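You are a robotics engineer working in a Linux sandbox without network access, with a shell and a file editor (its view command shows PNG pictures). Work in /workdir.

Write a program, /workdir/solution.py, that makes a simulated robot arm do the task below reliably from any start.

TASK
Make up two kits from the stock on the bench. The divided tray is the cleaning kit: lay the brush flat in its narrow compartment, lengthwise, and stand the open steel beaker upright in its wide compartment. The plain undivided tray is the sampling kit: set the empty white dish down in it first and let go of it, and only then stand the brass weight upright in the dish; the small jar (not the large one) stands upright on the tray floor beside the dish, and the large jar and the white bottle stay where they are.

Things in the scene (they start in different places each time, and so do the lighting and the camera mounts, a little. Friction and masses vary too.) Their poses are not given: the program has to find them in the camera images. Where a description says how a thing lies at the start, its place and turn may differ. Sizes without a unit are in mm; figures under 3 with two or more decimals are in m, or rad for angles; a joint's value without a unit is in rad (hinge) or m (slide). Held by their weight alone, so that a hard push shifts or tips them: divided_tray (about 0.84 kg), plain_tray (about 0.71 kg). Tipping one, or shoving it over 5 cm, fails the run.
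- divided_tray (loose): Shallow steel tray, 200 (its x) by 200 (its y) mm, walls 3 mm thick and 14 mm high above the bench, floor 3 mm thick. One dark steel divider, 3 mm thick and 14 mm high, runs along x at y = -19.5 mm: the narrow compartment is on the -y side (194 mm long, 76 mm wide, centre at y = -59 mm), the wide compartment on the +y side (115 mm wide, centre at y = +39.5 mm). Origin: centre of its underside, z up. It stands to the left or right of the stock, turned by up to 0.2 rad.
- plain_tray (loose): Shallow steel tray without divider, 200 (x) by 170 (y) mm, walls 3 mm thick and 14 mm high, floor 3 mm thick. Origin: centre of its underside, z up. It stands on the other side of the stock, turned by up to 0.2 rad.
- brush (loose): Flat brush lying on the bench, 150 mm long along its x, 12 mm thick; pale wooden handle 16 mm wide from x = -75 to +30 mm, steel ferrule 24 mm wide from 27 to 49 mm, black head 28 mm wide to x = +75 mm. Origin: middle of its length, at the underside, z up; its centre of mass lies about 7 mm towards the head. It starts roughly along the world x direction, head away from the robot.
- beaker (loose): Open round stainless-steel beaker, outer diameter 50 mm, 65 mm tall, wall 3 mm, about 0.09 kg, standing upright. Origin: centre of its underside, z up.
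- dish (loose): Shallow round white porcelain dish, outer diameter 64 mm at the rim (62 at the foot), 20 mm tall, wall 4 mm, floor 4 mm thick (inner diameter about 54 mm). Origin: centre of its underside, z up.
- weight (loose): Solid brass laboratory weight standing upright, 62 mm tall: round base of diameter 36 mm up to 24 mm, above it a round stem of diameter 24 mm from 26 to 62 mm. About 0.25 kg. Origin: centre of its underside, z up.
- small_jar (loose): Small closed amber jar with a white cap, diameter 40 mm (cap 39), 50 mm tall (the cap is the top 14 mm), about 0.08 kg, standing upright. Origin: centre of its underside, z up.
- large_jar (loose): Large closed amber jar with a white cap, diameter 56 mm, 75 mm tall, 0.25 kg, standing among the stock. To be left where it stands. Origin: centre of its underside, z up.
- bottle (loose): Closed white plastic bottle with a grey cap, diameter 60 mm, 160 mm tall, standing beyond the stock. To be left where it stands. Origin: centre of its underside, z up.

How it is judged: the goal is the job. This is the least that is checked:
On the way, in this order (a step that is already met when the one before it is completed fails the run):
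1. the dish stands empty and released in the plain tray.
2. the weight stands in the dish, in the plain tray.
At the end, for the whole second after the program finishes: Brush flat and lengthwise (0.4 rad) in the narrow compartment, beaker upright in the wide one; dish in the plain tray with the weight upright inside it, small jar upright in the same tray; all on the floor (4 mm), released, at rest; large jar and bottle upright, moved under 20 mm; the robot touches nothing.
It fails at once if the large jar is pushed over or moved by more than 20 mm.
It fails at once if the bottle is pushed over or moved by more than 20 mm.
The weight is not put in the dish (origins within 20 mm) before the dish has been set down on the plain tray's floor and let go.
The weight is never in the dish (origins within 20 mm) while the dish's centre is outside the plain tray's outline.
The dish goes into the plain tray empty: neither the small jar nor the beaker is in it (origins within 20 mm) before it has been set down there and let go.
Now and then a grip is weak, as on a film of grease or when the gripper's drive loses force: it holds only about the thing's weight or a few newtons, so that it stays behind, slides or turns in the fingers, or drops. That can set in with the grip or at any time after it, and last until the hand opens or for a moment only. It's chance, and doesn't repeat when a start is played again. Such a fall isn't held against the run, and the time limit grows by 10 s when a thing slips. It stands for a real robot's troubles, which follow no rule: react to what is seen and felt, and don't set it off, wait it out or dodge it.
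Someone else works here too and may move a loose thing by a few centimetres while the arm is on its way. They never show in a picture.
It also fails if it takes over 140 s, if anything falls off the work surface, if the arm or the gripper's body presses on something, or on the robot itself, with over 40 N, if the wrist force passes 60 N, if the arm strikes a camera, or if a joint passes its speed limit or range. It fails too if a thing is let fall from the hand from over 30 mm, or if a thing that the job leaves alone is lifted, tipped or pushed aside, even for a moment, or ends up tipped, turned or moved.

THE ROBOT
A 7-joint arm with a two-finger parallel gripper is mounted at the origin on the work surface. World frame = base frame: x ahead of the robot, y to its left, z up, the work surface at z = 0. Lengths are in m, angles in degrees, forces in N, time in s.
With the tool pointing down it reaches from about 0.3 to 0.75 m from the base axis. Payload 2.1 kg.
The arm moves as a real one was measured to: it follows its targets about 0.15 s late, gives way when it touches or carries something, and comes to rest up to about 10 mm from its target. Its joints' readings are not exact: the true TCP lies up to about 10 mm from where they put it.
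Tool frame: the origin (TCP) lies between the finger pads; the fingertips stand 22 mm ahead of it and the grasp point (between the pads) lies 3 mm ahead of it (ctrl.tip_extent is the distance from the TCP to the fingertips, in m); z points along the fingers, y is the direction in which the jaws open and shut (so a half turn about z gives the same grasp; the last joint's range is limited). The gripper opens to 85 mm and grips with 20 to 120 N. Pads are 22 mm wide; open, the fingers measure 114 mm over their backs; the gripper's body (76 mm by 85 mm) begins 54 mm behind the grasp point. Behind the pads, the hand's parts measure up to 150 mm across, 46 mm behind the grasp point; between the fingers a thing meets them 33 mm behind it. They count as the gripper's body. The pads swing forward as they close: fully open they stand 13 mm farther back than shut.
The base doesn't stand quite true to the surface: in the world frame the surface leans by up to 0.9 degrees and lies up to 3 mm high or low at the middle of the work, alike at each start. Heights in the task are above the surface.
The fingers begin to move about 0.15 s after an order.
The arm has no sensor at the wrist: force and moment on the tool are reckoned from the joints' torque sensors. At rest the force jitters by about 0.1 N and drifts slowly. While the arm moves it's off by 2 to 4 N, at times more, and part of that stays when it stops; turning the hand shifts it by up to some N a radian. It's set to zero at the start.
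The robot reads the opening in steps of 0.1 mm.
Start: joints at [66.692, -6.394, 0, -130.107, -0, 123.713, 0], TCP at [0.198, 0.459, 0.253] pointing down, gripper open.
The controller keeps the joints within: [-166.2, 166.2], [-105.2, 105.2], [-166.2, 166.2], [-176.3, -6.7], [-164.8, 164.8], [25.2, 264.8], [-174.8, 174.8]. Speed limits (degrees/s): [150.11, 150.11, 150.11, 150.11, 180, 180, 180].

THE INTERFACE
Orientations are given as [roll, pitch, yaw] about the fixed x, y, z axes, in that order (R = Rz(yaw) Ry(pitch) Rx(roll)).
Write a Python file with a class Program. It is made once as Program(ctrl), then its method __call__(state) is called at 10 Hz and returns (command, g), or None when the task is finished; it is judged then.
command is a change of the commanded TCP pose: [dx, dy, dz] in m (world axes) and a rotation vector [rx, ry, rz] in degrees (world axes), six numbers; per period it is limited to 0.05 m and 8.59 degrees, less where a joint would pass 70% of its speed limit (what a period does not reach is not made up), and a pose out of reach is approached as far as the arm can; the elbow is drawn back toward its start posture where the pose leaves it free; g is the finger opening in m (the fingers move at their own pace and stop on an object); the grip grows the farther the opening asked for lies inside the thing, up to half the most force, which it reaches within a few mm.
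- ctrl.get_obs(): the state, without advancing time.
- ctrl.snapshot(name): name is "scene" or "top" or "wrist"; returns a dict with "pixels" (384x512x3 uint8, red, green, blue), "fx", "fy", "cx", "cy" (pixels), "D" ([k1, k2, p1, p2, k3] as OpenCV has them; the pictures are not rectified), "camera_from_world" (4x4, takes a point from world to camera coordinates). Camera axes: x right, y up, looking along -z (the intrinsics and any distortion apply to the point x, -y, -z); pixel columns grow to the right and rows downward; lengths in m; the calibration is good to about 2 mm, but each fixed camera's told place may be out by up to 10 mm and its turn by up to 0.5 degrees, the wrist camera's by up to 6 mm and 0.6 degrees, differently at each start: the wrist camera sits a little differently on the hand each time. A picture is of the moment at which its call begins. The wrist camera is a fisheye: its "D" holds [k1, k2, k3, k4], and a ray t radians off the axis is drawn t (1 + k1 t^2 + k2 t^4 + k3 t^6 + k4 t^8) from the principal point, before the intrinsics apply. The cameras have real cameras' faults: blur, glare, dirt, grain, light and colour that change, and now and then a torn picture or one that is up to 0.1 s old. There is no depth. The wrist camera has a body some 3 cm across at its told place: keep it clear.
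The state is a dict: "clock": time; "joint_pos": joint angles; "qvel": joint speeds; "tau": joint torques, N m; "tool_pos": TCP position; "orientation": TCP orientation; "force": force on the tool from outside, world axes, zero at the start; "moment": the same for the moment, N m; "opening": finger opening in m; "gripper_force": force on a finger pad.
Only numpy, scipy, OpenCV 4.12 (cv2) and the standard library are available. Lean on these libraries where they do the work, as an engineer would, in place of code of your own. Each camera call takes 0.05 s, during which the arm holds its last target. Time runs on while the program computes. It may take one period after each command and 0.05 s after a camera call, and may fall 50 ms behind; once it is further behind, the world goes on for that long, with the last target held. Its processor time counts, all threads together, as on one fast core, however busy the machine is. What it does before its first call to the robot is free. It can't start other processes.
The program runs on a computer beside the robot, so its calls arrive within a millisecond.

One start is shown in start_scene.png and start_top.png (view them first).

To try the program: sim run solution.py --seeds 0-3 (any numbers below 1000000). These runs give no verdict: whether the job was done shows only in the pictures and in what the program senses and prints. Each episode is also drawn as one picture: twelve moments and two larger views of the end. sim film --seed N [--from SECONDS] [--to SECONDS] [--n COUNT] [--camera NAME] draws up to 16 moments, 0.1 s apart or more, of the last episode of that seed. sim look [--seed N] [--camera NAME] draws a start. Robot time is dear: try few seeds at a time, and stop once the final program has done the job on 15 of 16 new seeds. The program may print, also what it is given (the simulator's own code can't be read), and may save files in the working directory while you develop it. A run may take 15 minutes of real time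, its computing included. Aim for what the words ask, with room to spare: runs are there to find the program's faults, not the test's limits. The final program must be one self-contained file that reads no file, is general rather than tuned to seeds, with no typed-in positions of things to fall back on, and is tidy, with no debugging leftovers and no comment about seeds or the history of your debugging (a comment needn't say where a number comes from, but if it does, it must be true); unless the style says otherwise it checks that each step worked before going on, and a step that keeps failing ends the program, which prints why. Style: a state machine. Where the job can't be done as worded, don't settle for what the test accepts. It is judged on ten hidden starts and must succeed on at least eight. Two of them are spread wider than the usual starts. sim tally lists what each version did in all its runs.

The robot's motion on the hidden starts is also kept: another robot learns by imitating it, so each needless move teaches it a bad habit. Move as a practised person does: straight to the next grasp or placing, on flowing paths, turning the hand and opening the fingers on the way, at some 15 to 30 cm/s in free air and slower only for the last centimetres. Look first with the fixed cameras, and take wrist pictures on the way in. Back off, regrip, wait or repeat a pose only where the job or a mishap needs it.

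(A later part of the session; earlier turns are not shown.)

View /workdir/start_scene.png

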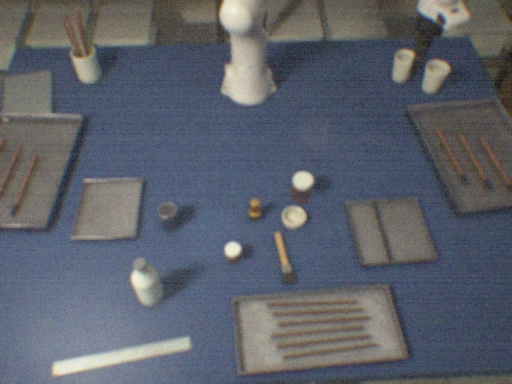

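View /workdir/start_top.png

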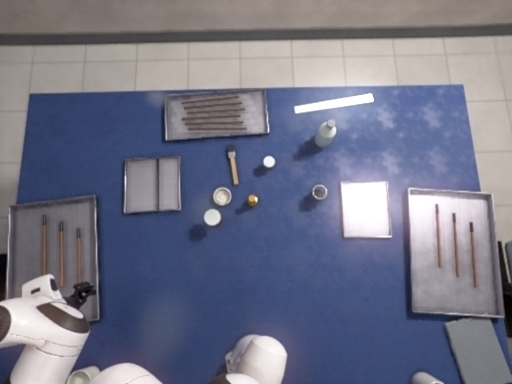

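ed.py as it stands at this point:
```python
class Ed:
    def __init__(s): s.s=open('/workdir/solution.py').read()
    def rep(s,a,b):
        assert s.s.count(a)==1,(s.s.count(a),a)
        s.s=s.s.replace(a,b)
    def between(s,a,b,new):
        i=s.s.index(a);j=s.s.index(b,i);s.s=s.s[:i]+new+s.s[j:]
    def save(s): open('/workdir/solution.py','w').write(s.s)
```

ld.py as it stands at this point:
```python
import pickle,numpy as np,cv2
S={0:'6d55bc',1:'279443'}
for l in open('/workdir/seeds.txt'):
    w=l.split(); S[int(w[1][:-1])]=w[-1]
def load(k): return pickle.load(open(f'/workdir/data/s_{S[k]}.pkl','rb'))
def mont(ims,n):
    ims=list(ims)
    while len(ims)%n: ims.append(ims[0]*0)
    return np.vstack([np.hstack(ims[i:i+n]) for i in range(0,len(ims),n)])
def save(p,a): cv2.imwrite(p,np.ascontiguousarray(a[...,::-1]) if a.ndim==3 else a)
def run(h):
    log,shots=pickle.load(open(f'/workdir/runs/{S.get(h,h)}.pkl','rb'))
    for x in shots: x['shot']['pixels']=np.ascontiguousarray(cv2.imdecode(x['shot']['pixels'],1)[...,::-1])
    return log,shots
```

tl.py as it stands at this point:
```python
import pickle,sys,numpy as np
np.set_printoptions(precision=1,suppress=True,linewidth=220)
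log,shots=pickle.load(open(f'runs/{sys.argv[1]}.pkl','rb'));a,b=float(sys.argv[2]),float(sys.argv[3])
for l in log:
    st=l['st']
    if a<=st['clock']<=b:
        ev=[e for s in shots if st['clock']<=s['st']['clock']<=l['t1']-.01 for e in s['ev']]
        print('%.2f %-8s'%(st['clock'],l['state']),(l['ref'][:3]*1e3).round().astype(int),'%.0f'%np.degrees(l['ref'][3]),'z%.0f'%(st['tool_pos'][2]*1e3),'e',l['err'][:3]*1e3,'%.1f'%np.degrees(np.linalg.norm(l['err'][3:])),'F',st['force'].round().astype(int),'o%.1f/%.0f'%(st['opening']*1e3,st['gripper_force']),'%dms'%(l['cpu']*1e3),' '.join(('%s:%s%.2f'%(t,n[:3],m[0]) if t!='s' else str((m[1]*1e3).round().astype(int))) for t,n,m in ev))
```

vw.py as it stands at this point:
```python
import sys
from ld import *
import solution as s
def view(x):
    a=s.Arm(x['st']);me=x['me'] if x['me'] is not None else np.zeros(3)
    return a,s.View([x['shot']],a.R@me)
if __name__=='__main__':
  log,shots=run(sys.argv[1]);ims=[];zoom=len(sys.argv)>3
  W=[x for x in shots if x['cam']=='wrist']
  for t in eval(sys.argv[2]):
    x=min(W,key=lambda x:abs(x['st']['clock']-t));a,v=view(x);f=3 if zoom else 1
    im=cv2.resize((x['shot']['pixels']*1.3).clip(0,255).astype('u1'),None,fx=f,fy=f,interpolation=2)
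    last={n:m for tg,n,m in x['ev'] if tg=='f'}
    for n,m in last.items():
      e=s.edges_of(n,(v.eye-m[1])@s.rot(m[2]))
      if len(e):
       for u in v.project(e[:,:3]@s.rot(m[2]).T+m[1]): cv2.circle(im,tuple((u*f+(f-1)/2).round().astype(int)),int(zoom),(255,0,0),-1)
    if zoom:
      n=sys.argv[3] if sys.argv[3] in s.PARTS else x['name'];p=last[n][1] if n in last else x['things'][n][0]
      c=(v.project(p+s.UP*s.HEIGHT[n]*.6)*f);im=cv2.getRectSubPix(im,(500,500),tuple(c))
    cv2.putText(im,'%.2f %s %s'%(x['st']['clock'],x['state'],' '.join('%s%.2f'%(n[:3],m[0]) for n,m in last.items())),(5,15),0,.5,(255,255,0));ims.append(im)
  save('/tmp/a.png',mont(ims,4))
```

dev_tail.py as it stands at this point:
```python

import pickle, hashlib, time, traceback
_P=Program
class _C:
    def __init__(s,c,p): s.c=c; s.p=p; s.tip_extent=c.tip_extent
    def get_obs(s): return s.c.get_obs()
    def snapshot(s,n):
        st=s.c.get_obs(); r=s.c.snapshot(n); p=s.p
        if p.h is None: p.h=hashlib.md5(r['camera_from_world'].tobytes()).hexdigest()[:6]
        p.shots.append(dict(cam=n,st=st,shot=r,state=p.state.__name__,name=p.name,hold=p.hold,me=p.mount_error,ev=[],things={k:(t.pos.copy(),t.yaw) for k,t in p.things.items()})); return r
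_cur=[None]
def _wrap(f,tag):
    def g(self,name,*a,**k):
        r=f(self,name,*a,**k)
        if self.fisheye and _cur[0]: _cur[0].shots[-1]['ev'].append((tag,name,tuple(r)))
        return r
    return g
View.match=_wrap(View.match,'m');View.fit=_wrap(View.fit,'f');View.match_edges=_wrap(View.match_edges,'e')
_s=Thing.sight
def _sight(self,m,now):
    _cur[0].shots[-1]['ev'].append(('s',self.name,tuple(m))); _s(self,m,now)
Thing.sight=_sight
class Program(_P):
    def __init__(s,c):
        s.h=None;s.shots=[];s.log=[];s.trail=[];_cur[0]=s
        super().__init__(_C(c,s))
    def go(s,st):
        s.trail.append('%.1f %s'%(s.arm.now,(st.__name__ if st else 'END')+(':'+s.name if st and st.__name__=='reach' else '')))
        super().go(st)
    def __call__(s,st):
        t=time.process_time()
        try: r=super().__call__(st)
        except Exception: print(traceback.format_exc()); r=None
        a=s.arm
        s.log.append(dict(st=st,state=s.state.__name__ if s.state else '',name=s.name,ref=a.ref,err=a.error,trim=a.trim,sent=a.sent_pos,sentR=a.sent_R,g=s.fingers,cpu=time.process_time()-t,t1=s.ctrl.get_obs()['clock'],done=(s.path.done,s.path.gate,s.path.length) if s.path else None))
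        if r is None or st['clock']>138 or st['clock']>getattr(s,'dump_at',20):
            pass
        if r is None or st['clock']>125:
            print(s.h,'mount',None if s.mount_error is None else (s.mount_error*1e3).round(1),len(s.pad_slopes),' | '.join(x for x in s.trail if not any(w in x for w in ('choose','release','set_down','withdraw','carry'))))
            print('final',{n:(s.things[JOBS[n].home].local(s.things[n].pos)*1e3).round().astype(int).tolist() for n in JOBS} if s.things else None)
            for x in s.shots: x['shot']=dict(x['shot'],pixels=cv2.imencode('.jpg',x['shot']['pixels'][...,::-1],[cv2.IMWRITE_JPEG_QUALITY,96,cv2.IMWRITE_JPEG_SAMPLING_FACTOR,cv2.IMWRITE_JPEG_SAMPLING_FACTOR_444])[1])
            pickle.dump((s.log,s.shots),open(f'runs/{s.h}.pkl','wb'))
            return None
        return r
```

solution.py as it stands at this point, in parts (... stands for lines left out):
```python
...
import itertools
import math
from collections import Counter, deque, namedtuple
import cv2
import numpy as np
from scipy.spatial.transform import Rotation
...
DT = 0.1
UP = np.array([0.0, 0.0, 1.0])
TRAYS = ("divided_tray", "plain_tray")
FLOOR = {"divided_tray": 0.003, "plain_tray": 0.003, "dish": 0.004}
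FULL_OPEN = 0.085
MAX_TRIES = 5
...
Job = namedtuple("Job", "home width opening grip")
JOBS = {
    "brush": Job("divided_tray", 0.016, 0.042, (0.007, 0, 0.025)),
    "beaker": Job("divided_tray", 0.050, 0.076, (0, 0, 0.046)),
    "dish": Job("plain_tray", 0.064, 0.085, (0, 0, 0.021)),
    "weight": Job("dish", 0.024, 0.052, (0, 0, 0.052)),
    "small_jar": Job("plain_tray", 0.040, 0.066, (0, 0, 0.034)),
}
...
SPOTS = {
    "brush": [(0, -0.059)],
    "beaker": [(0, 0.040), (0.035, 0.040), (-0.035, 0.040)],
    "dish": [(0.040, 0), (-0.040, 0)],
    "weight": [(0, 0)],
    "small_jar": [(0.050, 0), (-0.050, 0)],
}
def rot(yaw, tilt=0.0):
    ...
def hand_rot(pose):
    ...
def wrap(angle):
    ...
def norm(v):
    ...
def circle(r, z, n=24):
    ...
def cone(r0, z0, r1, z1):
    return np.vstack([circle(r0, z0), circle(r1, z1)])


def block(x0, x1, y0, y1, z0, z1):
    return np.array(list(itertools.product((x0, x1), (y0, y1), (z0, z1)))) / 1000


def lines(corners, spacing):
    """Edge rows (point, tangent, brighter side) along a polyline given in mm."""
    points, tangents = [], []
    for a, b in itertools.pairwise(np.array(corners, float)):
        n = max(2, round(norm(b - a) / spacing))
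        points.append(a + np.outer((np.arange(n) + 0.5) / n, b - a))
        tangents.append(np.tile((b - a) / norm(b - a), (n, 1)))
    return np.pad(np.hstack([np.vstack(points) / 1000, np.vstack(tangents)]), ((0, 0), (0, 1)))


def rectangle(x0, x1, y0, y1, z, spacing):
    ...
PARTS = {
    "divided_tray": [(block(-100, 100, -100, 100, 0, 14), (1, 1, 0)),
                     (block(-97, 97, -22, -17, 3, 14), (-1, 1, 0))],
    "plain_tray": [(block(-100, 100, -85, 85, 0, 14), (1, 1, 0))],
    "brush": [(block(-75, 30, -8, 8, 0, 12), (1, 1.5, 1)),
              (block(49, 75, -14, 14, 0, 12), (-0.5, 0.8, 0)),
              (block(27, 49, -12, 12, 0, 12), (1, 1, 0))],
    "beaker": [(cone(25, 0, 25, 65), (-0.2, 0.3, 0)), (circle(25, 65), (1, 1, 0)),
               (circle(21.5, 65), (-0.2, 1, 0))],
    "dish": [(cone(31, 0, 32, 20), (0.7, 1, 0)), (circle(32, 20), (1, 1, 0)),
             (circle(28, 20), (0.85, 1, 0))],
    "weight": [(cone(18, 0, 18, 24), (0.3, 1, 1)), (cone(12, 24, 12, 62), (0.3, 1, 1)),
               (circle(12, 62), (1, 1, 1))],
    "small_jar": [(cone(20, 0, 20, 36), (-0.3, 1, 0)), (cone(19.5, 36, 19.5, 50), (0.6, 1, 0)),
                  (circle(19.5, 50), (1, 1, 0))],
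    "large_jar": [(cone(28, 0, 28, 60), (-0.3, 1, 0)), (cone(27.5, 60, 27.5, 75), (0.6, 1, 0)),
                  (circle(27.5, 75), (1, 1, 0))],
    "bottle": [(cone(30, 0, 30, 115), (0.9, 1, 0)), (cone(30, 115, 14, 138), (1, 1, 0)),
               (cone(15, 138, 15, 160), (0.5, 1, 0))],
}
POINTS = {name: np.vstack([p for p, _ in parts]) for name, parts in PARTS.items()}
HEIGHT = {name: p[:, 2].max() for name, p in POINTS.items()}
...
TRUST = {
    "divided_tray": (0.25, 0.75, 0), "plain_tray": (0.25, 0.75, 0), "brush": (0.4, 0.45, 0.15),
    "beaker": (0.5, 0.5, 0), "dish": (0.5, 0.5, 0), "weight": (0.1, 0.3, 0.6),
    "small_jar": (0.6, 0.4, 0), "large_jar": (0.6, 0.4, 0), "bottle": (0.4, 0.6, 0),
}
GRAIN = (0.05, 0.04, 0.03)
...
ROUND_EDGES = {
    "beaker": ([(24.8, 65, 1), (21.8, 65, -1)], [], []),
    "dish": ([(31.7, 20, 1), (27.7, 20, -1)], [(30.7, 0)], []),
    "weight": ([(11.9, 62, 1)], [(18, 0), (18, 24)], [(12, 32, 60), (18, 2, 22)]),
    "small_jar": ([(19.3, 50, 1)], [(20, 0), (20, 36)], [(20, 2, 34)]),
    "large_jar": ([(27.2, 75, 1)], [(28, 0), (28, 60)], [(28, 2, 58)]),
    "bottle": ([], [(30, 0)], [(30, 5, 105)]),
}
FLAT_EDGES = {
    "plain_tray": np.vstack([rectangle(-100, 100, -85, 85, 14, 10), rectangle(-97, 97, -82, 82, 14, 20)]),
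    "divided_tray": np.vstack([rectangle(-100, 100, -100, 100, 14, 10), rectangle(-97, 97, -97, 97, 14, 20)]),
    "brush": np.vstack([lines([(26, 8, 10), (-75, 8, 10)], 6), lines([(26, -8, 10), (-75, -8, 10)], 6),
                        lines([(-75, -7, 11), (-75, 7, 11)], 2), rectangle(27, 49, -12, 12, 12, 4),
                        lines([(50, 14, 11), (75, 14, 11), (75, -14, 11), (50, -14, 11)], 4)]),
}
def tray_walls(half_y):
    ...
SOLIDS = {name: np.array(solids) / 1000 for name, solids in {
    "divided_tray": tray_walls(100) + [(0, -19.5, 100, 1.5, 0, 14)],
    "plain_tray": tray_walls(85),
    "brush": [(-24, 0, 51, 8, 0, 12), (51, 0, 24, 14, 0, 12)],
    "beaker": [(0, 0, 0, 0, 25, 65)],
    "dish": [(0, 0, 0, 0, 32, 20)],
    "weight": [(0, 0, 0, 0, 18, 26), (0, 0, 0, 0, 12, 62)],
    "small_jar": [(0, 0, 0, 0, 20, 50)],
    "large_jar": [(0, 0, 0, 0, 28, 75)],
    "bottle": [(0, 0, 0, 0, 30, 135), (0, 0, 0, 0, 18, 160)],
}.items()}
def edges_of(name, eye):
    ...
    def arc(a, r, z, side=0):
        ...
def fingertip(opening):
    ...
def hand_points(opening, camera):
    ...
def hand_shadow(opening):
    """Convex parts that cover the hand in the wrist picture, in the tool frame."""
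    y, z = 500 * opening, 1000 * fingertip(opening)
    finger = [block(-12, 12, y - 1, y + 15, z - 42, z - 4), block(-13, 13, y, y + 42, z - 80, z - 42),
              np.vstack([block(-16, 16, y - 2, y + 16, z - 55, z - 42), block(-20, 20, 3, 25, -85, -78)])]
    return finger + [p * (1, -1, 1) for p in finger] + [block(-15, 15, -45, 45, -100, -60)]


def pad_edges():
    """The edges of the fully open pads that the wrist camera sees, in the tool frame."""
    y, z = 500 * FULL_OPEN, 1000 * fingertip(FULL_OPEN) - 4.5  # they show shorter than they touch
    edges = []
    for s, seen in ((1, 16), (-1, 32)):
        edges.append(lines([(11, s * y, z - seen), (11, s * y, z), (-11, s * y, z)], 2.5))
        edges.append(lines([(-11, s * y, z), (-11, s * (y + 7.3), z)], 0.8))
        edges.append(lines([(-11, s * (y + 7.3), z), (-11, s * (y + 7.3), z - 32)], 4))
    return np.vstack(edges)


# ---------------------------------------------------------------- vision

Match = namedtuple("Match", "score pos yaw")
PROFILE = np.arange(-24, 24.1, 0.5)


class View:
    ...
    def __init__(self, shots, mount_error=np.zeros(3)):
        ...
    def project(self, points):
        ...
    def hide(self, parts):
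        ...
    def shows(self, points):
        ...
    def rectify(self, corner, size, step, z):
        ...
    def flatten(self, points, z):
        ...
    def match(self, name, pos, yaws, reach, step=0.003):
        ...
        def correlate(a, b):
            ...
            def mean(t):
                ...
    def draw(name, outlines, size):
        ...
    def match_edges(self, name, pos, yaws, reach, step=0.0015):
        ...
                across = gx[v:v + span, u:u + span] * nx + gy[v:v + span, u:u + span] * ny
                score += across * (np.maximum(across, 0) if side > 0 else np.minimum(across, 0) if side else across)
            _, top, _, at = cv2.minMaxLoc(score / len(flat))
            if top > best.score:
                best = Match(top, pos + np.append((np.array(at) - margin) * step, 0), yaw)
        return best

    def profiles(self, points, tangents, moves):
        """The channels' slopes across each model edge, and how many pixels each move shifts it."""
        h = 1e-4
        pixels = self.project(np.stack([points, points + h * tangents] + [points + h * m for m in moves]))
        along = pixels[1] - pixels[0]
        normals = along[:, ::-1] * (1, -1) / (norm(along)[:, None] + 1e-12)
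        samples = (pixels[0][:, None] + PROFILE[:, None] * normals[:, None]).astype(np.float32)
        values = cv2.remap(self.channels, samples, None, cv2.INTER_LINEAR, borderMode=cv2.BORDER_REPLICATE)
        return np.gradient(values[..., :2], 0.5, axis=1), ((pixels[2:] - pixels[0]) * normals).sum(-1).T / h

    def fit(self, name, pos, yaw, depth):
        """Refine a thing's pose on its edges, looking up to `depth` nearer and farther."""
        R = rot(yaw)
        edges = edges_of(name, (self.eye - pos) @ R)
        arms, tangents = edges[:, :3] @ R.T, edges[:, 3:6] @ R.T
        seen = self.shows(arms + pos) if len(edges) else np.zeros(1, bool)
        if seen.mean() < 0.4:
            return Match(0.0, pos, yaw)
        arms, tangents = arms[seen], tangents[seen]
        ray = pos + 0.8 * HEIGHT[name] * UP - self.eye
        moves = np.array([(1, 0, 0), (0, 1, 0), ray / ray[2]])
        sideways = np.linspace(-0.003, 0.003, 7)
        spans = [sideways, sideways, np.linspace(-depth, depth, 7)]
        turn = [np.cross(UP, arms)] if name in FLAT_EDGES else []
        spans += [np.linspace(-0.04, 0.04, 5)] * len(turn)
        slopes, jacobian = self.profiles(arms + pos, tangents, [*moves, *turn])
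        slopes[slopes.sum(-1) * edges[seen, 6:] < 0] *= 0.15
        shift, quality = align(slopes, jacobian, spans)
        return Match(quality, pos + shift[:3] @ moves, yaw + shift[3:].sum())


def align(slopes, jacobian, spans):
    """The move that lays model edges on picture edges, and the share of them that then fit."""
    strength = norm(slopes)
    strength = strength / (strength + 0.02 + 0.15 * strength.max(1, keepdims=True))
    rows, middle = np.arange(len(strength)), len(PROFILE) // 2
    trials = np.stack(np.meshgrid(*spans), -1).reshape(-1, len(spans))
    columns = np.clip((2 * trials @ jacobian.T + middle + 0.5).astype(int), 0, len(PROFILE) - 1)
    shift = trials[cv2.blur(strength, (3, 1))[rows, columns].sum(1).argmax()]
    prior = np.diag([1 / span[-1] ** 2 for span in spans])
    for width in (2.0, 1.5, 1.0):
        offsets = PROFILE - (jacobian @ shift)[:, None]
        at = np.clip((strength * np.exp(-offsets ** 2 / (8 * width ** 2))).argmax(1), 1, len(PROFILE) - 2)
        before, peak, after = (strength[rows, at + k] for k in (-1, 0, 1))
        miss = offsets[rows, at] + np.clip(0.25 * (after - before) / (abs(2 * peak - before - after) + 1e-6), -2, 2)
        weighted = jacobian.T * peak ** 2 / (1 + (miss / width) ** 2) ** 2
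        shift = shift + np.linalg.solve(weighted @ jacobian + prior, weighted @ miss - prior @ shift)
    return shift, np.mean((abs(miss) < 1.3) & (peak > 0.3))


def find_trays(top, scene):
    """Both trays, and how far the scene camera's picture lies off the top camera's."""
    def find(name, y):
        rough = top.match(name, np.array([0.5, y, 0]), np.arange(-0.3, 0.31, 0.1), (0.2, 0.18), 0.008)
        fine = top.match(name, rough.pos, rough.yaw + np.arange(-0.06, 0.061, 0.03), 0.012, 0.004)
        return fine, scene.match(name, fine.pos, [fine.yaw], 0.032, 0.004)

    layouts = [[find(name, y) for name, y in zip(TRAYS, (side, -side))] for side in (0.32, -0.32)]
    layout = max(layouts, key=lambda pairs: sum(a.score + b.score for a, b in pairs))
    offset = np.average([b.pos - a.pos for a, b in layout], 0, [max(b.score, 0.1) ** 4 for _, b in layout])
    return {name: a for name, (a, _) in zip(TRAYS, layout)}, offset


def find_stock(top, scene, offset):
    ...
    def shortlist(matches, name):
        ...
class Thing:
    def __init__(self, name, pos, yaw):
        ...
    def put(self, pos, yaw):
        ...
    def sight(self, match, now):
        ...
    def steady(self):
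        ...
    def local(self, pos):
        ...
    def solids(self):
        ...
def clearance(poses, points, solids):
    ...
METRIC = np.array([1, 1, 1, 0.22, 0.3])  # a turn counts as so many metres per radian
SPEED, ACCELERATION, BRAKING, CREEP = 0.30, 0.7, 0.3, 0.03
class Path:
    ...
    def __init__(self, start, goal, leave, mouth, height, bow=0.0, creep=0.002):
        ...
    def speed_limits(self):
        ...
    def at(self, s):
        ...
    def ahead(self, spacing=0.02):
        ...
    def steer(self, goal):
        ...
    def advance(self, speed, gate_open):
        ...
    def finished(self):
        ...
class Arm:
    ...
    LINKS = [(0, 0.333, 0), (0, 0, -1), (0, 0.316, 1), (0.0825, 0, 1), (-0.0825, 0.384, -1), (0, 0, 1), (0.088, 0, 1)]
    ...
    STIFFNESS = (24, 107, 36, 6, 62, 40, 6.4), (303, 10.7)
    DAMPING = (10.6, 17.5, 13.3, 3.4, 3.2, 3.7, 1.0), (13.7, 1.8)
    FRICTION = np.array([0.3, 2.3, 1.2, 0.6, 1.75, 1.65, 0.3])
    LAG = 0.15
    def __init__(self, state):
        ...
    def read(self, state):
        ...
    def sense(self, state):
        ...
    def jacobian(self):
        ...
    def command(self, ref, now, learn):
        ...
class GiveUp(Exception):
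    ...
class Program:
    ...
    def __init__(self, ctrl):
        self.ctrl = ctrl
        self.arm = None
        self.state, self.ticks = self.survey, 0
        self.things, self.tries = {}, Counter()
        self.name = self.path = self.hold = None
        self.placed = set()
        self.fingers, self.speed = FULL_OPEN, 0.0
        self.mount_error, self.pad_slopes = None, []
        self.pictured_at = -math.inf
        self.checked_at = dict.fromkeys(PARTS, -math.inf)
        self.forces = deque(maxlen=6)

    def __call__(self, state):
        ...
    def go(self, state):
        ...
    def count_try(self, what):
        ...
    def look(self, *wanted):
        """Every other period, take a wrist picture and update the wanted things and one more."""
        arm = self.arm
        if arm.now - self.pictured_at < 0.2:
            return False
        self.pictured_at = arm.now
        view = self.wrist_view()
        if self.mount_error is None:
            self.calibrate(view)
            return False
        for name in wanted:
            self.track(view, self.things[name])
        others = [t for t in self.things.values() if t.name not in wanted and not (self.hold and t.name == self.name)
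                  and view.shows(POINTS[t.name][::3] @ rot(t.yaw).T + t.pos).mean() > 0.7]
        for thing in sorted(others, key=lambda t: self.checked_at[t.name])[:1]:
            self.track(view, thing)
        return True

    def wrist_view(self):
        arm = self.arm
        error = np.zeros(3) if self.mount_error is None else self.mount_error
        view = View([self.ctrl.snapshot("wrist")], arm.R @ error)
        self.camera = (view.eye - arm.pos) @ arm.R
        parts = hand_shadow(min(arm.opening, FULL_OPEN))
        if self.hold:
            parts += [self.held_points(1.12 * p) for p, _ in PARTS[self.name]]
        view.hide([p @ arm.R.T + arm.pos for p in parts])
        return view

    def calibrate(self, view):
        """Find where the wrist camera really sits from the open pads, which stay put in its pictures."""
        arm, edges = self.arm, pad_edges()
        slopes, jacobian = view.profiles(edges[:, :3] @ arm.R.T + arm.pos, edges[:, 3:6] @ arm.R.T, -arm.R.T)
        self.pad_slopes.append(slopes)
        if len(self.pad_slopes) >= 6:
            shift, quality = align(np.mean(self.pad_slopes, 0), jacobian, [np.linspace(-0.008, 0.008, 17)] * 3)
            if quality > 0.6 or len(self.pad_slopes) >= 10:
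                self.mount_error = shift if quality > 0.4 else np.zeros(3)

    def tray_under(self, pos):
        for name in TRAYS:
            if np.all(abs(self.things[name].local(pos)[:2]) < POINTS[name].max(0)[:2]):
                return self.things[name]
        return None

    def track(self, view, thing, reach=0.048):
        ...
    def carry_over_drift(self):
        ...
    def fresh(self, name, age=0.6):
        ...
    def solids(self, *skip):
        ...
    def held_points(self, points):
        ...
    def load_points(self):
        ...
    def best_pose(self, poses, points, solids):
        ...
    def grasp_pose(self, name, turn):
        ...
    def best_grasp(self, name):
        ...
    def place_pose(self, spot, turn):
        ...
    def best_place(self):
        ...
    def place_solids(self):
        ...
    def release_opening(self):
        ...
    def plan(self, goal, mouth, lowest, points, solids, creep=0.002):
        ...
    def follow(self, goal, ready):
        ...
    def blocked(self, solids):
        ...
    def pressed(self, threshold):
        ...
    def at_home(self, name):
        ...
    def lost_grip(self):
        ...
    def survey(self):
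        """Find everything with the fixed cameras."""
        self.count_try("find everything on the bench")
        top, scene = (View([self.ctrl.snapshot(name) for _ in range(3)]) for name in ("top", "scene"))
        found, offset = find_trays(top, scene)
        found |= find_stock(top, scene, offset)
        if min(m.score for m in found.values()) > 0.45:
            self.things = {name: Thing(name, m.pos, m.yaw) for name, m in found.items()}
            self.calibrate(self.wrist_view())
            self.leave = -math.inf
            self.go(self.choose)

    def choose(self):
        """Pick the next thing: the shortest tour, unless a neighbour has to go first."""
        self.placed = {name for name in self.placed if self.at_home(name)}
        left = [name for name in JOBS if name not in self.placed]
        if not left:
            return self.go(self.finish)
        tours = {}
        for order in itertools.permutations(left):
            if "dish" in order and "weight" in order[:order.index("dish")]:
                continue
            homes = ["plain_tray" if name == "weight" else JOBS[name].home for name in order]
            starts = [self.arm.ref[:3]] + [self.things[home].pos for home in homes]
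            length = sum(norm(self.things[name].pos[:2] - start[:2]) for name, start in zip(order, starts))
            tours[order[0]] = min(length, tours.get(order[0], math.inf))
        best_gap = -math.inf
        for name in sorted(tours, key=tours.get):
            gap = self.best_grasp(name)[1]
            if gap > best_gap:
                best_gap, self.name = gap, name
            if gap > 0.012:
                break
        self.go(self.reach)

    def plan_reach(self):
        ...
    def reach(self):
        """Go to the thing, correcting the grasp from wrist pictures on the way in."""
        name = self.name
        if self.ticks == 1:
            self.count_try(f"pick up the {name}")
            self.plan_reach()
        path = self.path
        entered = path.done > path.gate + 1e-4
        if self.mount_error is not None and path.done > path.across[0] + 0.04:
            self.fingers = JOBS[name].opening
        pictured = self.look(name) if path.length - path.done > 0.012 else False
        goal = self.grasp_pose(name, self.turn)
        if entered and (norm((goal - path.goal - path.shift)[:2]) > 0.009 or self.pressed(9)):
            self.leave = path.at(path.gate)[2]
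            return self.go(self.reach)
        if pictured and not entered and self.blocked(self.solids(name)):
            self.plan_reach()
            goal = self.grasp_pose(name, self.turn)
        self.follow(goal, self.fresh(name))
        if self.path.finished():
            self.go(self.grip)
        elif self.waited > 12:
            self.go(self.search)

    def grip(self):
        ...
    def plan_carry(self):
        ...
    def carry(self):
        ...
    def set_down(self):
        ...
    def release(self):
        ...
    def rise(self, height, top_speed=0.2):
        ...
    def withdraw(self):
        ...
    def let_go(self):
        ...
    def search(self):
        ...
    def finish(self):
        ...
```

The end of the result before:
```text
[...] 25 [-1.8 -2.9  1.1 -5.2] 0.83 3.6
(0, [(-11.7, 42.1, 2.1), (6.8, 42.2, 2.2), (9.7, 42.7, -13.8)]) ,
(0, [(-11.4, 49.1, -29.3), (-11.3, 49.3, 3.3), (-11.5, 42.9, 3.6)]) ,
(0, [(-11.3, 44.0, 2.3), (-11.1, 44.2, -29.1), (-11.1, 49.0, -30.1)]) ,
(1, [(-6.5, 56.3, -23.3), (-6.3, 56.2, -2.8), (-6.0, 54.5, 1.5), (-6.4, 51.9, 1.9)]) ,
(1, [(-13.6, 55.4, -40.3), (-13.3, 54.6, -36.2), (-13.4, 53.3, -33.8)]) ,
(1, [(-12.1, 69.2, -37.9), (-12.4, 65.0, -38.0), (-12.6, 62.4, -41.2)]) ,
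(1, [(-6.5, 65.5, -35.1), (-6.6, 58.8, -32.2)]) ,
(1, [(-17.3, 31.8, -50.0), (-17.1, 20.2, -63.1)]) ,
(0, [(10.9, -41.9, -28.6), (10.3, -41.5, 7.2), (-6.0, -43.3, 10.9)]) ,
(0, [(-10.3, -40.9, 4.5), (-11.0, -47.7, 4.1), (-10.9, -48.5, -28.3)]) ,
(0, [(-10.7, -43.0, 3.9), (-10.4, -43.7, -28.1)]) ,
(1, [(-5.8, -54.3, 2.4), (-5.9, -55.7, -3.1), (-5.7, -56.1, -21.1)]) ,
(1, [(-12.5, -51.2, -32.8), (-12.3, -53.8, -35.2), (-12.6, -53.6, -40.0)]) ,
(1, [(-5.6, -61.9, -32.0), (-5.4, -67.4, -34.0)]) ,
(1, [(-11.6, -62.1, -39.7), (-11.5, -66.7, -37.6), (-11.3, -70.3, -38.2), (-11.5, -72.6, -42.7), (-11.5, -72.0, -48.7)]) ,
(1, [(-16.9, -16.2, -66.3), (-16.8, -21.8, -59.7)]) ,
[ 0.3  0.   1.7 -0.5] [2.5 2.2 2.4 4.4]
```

```bash
cd /workdir; python3 t10.py 2>/dev/null | grep '^(' > /tmp/m.txt; python3 - <<'E'
from ed import Ed
import numpy as np
M=eval('['+open('/tmp/m.txt').read()+']')
rows=''.join('    (%d, %s),\n'%(sd,[tuple(p) for p in (np.array(P)-(.3,0,1.7)).round(1).tolist()]) for sd,P in M)
e=Ed()
e.between('def pad_edges','# ---------------------------------------------------------------- vision','''# Edges of the fully open hand in the tool frame, traced from wrist pictures, each with its
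# brighter side (1) if that is always the same.
HAND_OUTLINE = np.vstack([lines(corners, 2.5, side) for side, corners in [
'''+rows+''']])


''')
e.rep('def lines(corners, spacing):','def lines(corners, spacing, side=0):')
e.rep('''np.pad(np.hstack([np.vstack(points) / 1000, np.vstack(tangents)]), ((0, 0), (0, 1)))''','''np.insert(np.hstack([np.vstack(points) / 1000, np.vstack(tangents)]), 6, side, axis=1)''')
e.between('    def profiles(self','    def fit(self','''    def align(self, points, tangents, sides, moves, spans):
        """How much of each move, tried over its span, lays model edges on the picture's edges.

        Also returns the share of the edge points that then fit.
        """
        h = 1e-4
        pixels = self.project(np.stack([points, points + h * tangents] + [points + h * m for m in moves]))
        along = pixels[1] - pixels[0]
        normals = along[:, ::-1] * (1, -1) / (norm(along)[:, None] + 1e-12)
        jacobian = ((pixels[2:] - pixels[0]) * normals).sum(-1).T / h
        samples = (pixels[0][:, None] + PROFILE[:, None] * normals[:, None]).astype(np.float32)
        values = cv2.remap(self.channels, samples, None, cv2.INTER_LINEAR, borderMode=cv2.BORDER_REPLICATE)
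        slopes = np.gradient(values[..., :2], 0.5, axis=1)
        strength = norm(slopes) * np.where(slopes[..., 0] * sides[:, None] < 0, 0.15, 1)
        strength /= strength + 0.02 + 0.15 * strength.max(1, keepdims=True)

        rows, last = np.arange(len(points)), len(PROFILE) - 1
        trials = np.stack(np.meshgrid(*spans), -1).reshape(-1, len(spans))
        columns = np.clip((2 * trials @ jacobian.T + last / 2 + 0.5).astype(int), 0, last)
        shift = trials[cv2.blur(strength, (3, 1))[rows, columns].sum(1).argmax()]
        prior = np.diag([1 / span[-1] ** 2 for span in spans])
        for width in (2.0, 1.5, 1.0):
            offsets = PROFILE - (jacobian @ shift)[:, None]
            at = np.clip((strength * np.exp(-offsets ** 2 / (8 * width ** 2))).argmax(1), 1, last - 1)
            before, peak, after = (strength[rows, at + k] for k in (-1, 0, 1))
            miss = offsets[rows, at] + np.clip((after - before) / (4 * abs(2 * peak - before - after) + 1e-6), -2, 2)
            weighted = jacobian.T * peak ** 2 / (1 + (miss / width) ** 2) ** 2
            shift = shift + np.linalg.solve(weighted @ jacobian + prior, weighted @ miss - prior @ shift)
        return shift, np.mean((abs(miss) < 1.3) & (peak > 0.3))

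''')
e.between('        slopes, jacobian = self.profiles(arms','        return Match(quality','''        shift, quality = self.align(arms + pos, tangents, edges[seen, 6], [*moves, *turn], spans)
''')
e.between('def align(slopes','def find_trays','''def find_mount_error(view, tcp, R):
    """Where the wrist camera really sits, from the open hand in its picture: (shift, quality)."""
    arms = HAND_OUTLINE[:, :3] @ R.T
    spans = [np.linspace(-0.008, 0.008, 17)] * 3 + [np.linspace(-0.01, 0.01, 3)]
    shift, quality = view.align(arms + tcp, HAND_OUTLINE[:, 3:6] @ R.T, HAND_OUTLINE[:, 6],
                                [*-R.T, np.cross(view.T[2, :3], arms)], spans)
    return shift[:3], quality


''')
e.rep('''        if self.mount_error is None:
            self.calibrate(view)
            return False
''','')
e.between('        error = np.zeros(3) if','        parts = hand_shadow','''        view = View([self.ctrl.snapshot("wrist")], arm.R @ self.mount_error)
''')
e.between('    def calibrate','    def tray_under','')
e.rep('self.mount_error, self.pad_slopes = None, []','self.mount_error = self.camera = None')
e.rep('if self.mount_error is not None and path.done','if path.done')
e.between('        top, scene = (View','    def choose','''        arm = self.arm
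        top, scene, wrist = (View([self.ctrl.snapshot(name) for _ in range(3)]) for name in ("top", "scene", "wrist"))
        self.mount_error, quality = find_mount_error(wrist, arm.pos, arm.R)
        self.camera = (wrist.eye - arm.pos) @ arm.R + self.mount_error
        found, offset = find_trays(top, scene)
        found |= find_stock(top, scene, offset)
        if quality > 0.5 and min(m.score for m in found.values()) > 0.45:
            self.things = {name: Thing(name, m.pos, m.yaw) for name, m in found.items()}
            self.leave = -math.inf
            self.go(self.choose)

''')
e.save()
E
sed -i 's/len(s.pad_slopes),//' dev_tail.py
python3 -c "
from ld import *;import solution as s
R=[]
for k in range(26):
    d=load(k);a=s.Arm(d['st']);m,q=s.find_mount_error(s.View(d['wrist']),a.pos,a.R);R.append([*m*1e3,q])
print(np.array(R).round(1).T)"
python3 tl.py 6d55bc 27.9 31 | grep 'f:' | cut -c1-40,80-; python3 tl.py 279443 22.6 37 | grep 'bru'| cut -c1-40,80-;python3 tl.py e725bc 7.6 42 | grep 'bru'| cut -c1-40,80-; python3 vw.py 6d55bc "[28.2,28.7,29.2,31]" small_jar
```

View /tmp/a.png

```text
[[-2.4 -1.7 -3.7  1.1  1.8  4.6  0.5  0.7 -0.9  0.6 -3.  -3.9  2.6  0.5
  -1.9  1.7 -2.4  4.3 -2.8 -1.4  1.2  2.7 -1.6 -0.5  5.  -2. ]
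 [ 2.4 -3.3  1.2  0.8  0.6  1.9  2.3 -1.1 -1.6  2.9 -3.   2.   0.2  3.4
   2.  -4.7 -0.5 -0.6  1.3 -2.6  0.9  0.6  1.1  1.1 -4.  -2.9]
 [ 0.4 -0.3 -1.5  1.1 -5.4 -3.6  2.7  0.1  0.2  0.7 -3.9 -2.5  2.1  1.9
  -0.1  2.   1.9  2.8  2.7 -1.5  0.9  0.7 -2.8  3.7 -3.4 -0.4]
 [ 0.9  0.9  0.9  0.9  0.7  0.8  0.8  0.9  1.   0.9  0.9  0.8  0.9  0.9
   0.9  0.8  0.9  0.9  0.8  0.9  1.   0.9  0.9  0.9  0.7  0.8]]
28.18 withdraw [ 414 -250   45] -20 z37 .2/0 33ms f:sma0.47 e:sma0.24 f:sma0.19 f:sma0.23
28.43 withdraw [ 414 -250   79] -20 z39 .0/0 28ms f:sma0.43 e:sma0.23 f:sma0.19 f:sma0.25
28.68 withdraw [ 414 -250  116] -20 z66 .0/0 34ms f:sma0.49 e:sma0.22 f:sma0.06 f:sma0.17
28.93 withdraw [ 414 -250  120] -20 z1070.0/0 45ms f:sma0.52 e:sma0.21 f:sma0.09 f:sma0.10 f:wei0.27 e:wei0.16 f:wei0.66 f:wei0.68 [ 510 -231    2]
29.18 withdraw [ 414 -250  120] -20 z1230.0/0 30ms f:sma0.54 e:sma0.20 f:sma0.09 f:sma0.12 f:dis0.29 e:dis0.09 f:dis0.26 f:dis0.24
29.43 withdraw [ 414 -250  120] -20 z1220.0/0 38ms f:sma0.52 e:sma0.20 f:sma0.15 f:sma0.11 f:wei0.74 [ 505 -231    8]
29.68 search   [ 414 -250  120] -20 z1210.0/0 26ms f:sma0.54 e:sma0.21 f:sma0.12 f:sma0.10 f:dis0.43 e:dis0.09 f:dis0.38 f:dis0.35
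29.93 search   [ 414 -250  141] -20 z1200.0/0 40ms f:sma0.59 e:sma0.21 f:sma0.06 f:sma0.10 [ 417 -252    4]
30.18 search   [ 414 -250  181] -20 z1320.0/0 31ms f:sma0.51 e:sma0.19 f:sma0.24 f:sma0.27
30.43 search   [ 414 -250  200] -20 z1670.0/0 37ms f:sma0.48 e:sma0.18 f:sma0.23 f:sma0.17
30.68 search   [ 414 -250  200] -20 z1990.0/0 33ms f:sma0.49 e:sma0.17 f:sma0.23 f:sma0.27
30.93 search   [ 414 -250  200] -20 z200/0 36ms f:sma0.45 e:sma0.16 f:sma0.24 f:sma0.33
23.12 reach    [ 601 -424   48] 11 z41 e5/0 29ms f:bru0.89 [ 593 -425   17]
27.32 carry    [ 454 -282  125] 10 z116 .9/62 85ms f:div0.59 m:div0.38 f:bru0.59 e:bru0.30 f:bru0.63 f:bru0.68 [ 575 -422   20]
30.22 reach    [ 551 -298  161] 10 z131 .0/0 42ms f:wei0.88 f:bru0.46 e:bru0.39 f:bru0.66 f:bru0.67 [ 572 -429   22]
30.97 reach    [ 563 -181  132] 10 z161 .9/0 55ms f:wei0.77 [ 565 -178    8] f:bru0.60 e:bru0.52 f:bru0.94 f:bru0.90 [ 600 -426   20]
8.03 reach    [373 220  39] -8 z31 e [-021ms f:bru0.93 [370 222   9]
9.03 reach    [420 158 148] -21 z143 e [0 17ms f:bru0.86 [373 220   5]
9.28 reach    [443 128 141] -27 z150 e [0 37ms f:sma0.62 m:sma0.89 f:sma0.55 f:sma0.60 [456 112   5] f:bru0.74 [373 220   3]
9.53 reach    [455 113 116] -30 z141 e [0 19ms f:sma0.79 [455 111   5] f:bru0.88 [373 219   0]
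9.78 reach    [455 111  80] -30 z121 e [8ms f:sma0.83 [455 110   4] f:bru0.79 [372 221  -1]
10.03 reach    [455 111  56] -30 z86 e [0 18ms f:sma0.83 [454 111   5] f:bru0.76 [371 222   1]
11.07 carry    [455 111  46] -30 z36 e [60 48ms f:bru0.60 e:bru0.33 f:bru0.61 f:bru0.67 [391 189  -5]
11.32 carry    [455 105  75] -30 z38 e [60 20ms f:bru0.66 [391 189  -5]
11.57 carry    [458  73  97] -30 z64 e [60 56ms f:pla0.00 m:pla0.03 f:bru0.65 e:bru0.36 f:bru0.63 f:bru0.70 [389 187  -3]
11.82 carry    [463  14 105] -30 z92 e [57ms f:pla0.00 m:pla0.12 f:bru0.53 e:bru0.34 f:bru0.50 f:bru0.52
12.07 carry    [468 -46 105] -30 z106 e /60 57ms f:pla0.00 m:pla0.35 f:bru0.43 e:bru0.24 f:bru0.51 f:bru0.54
39.92 carry    [468 287 118] -3 z121 e [62 81ms f:div0.64 m:div0.63 f:div0.82 f:div0.68 [376 276   3] f:bru0.58 e:bru0.30 f:bru0.92 f:bru0.90 [372 217   2]
40.42 carry    [419 311  96] -0 z115 e [62 27ms f:div0.77 [378 278   4] f:bru0.69 [375 218   3]
41.83 reach    [419 312  60] -0 z53 e [- 39ms f:bea0.60 e:bea0.15 f:bea0.72 f:bea0.50 [419 313  10] f:bru0.85 [373 221   7]
```

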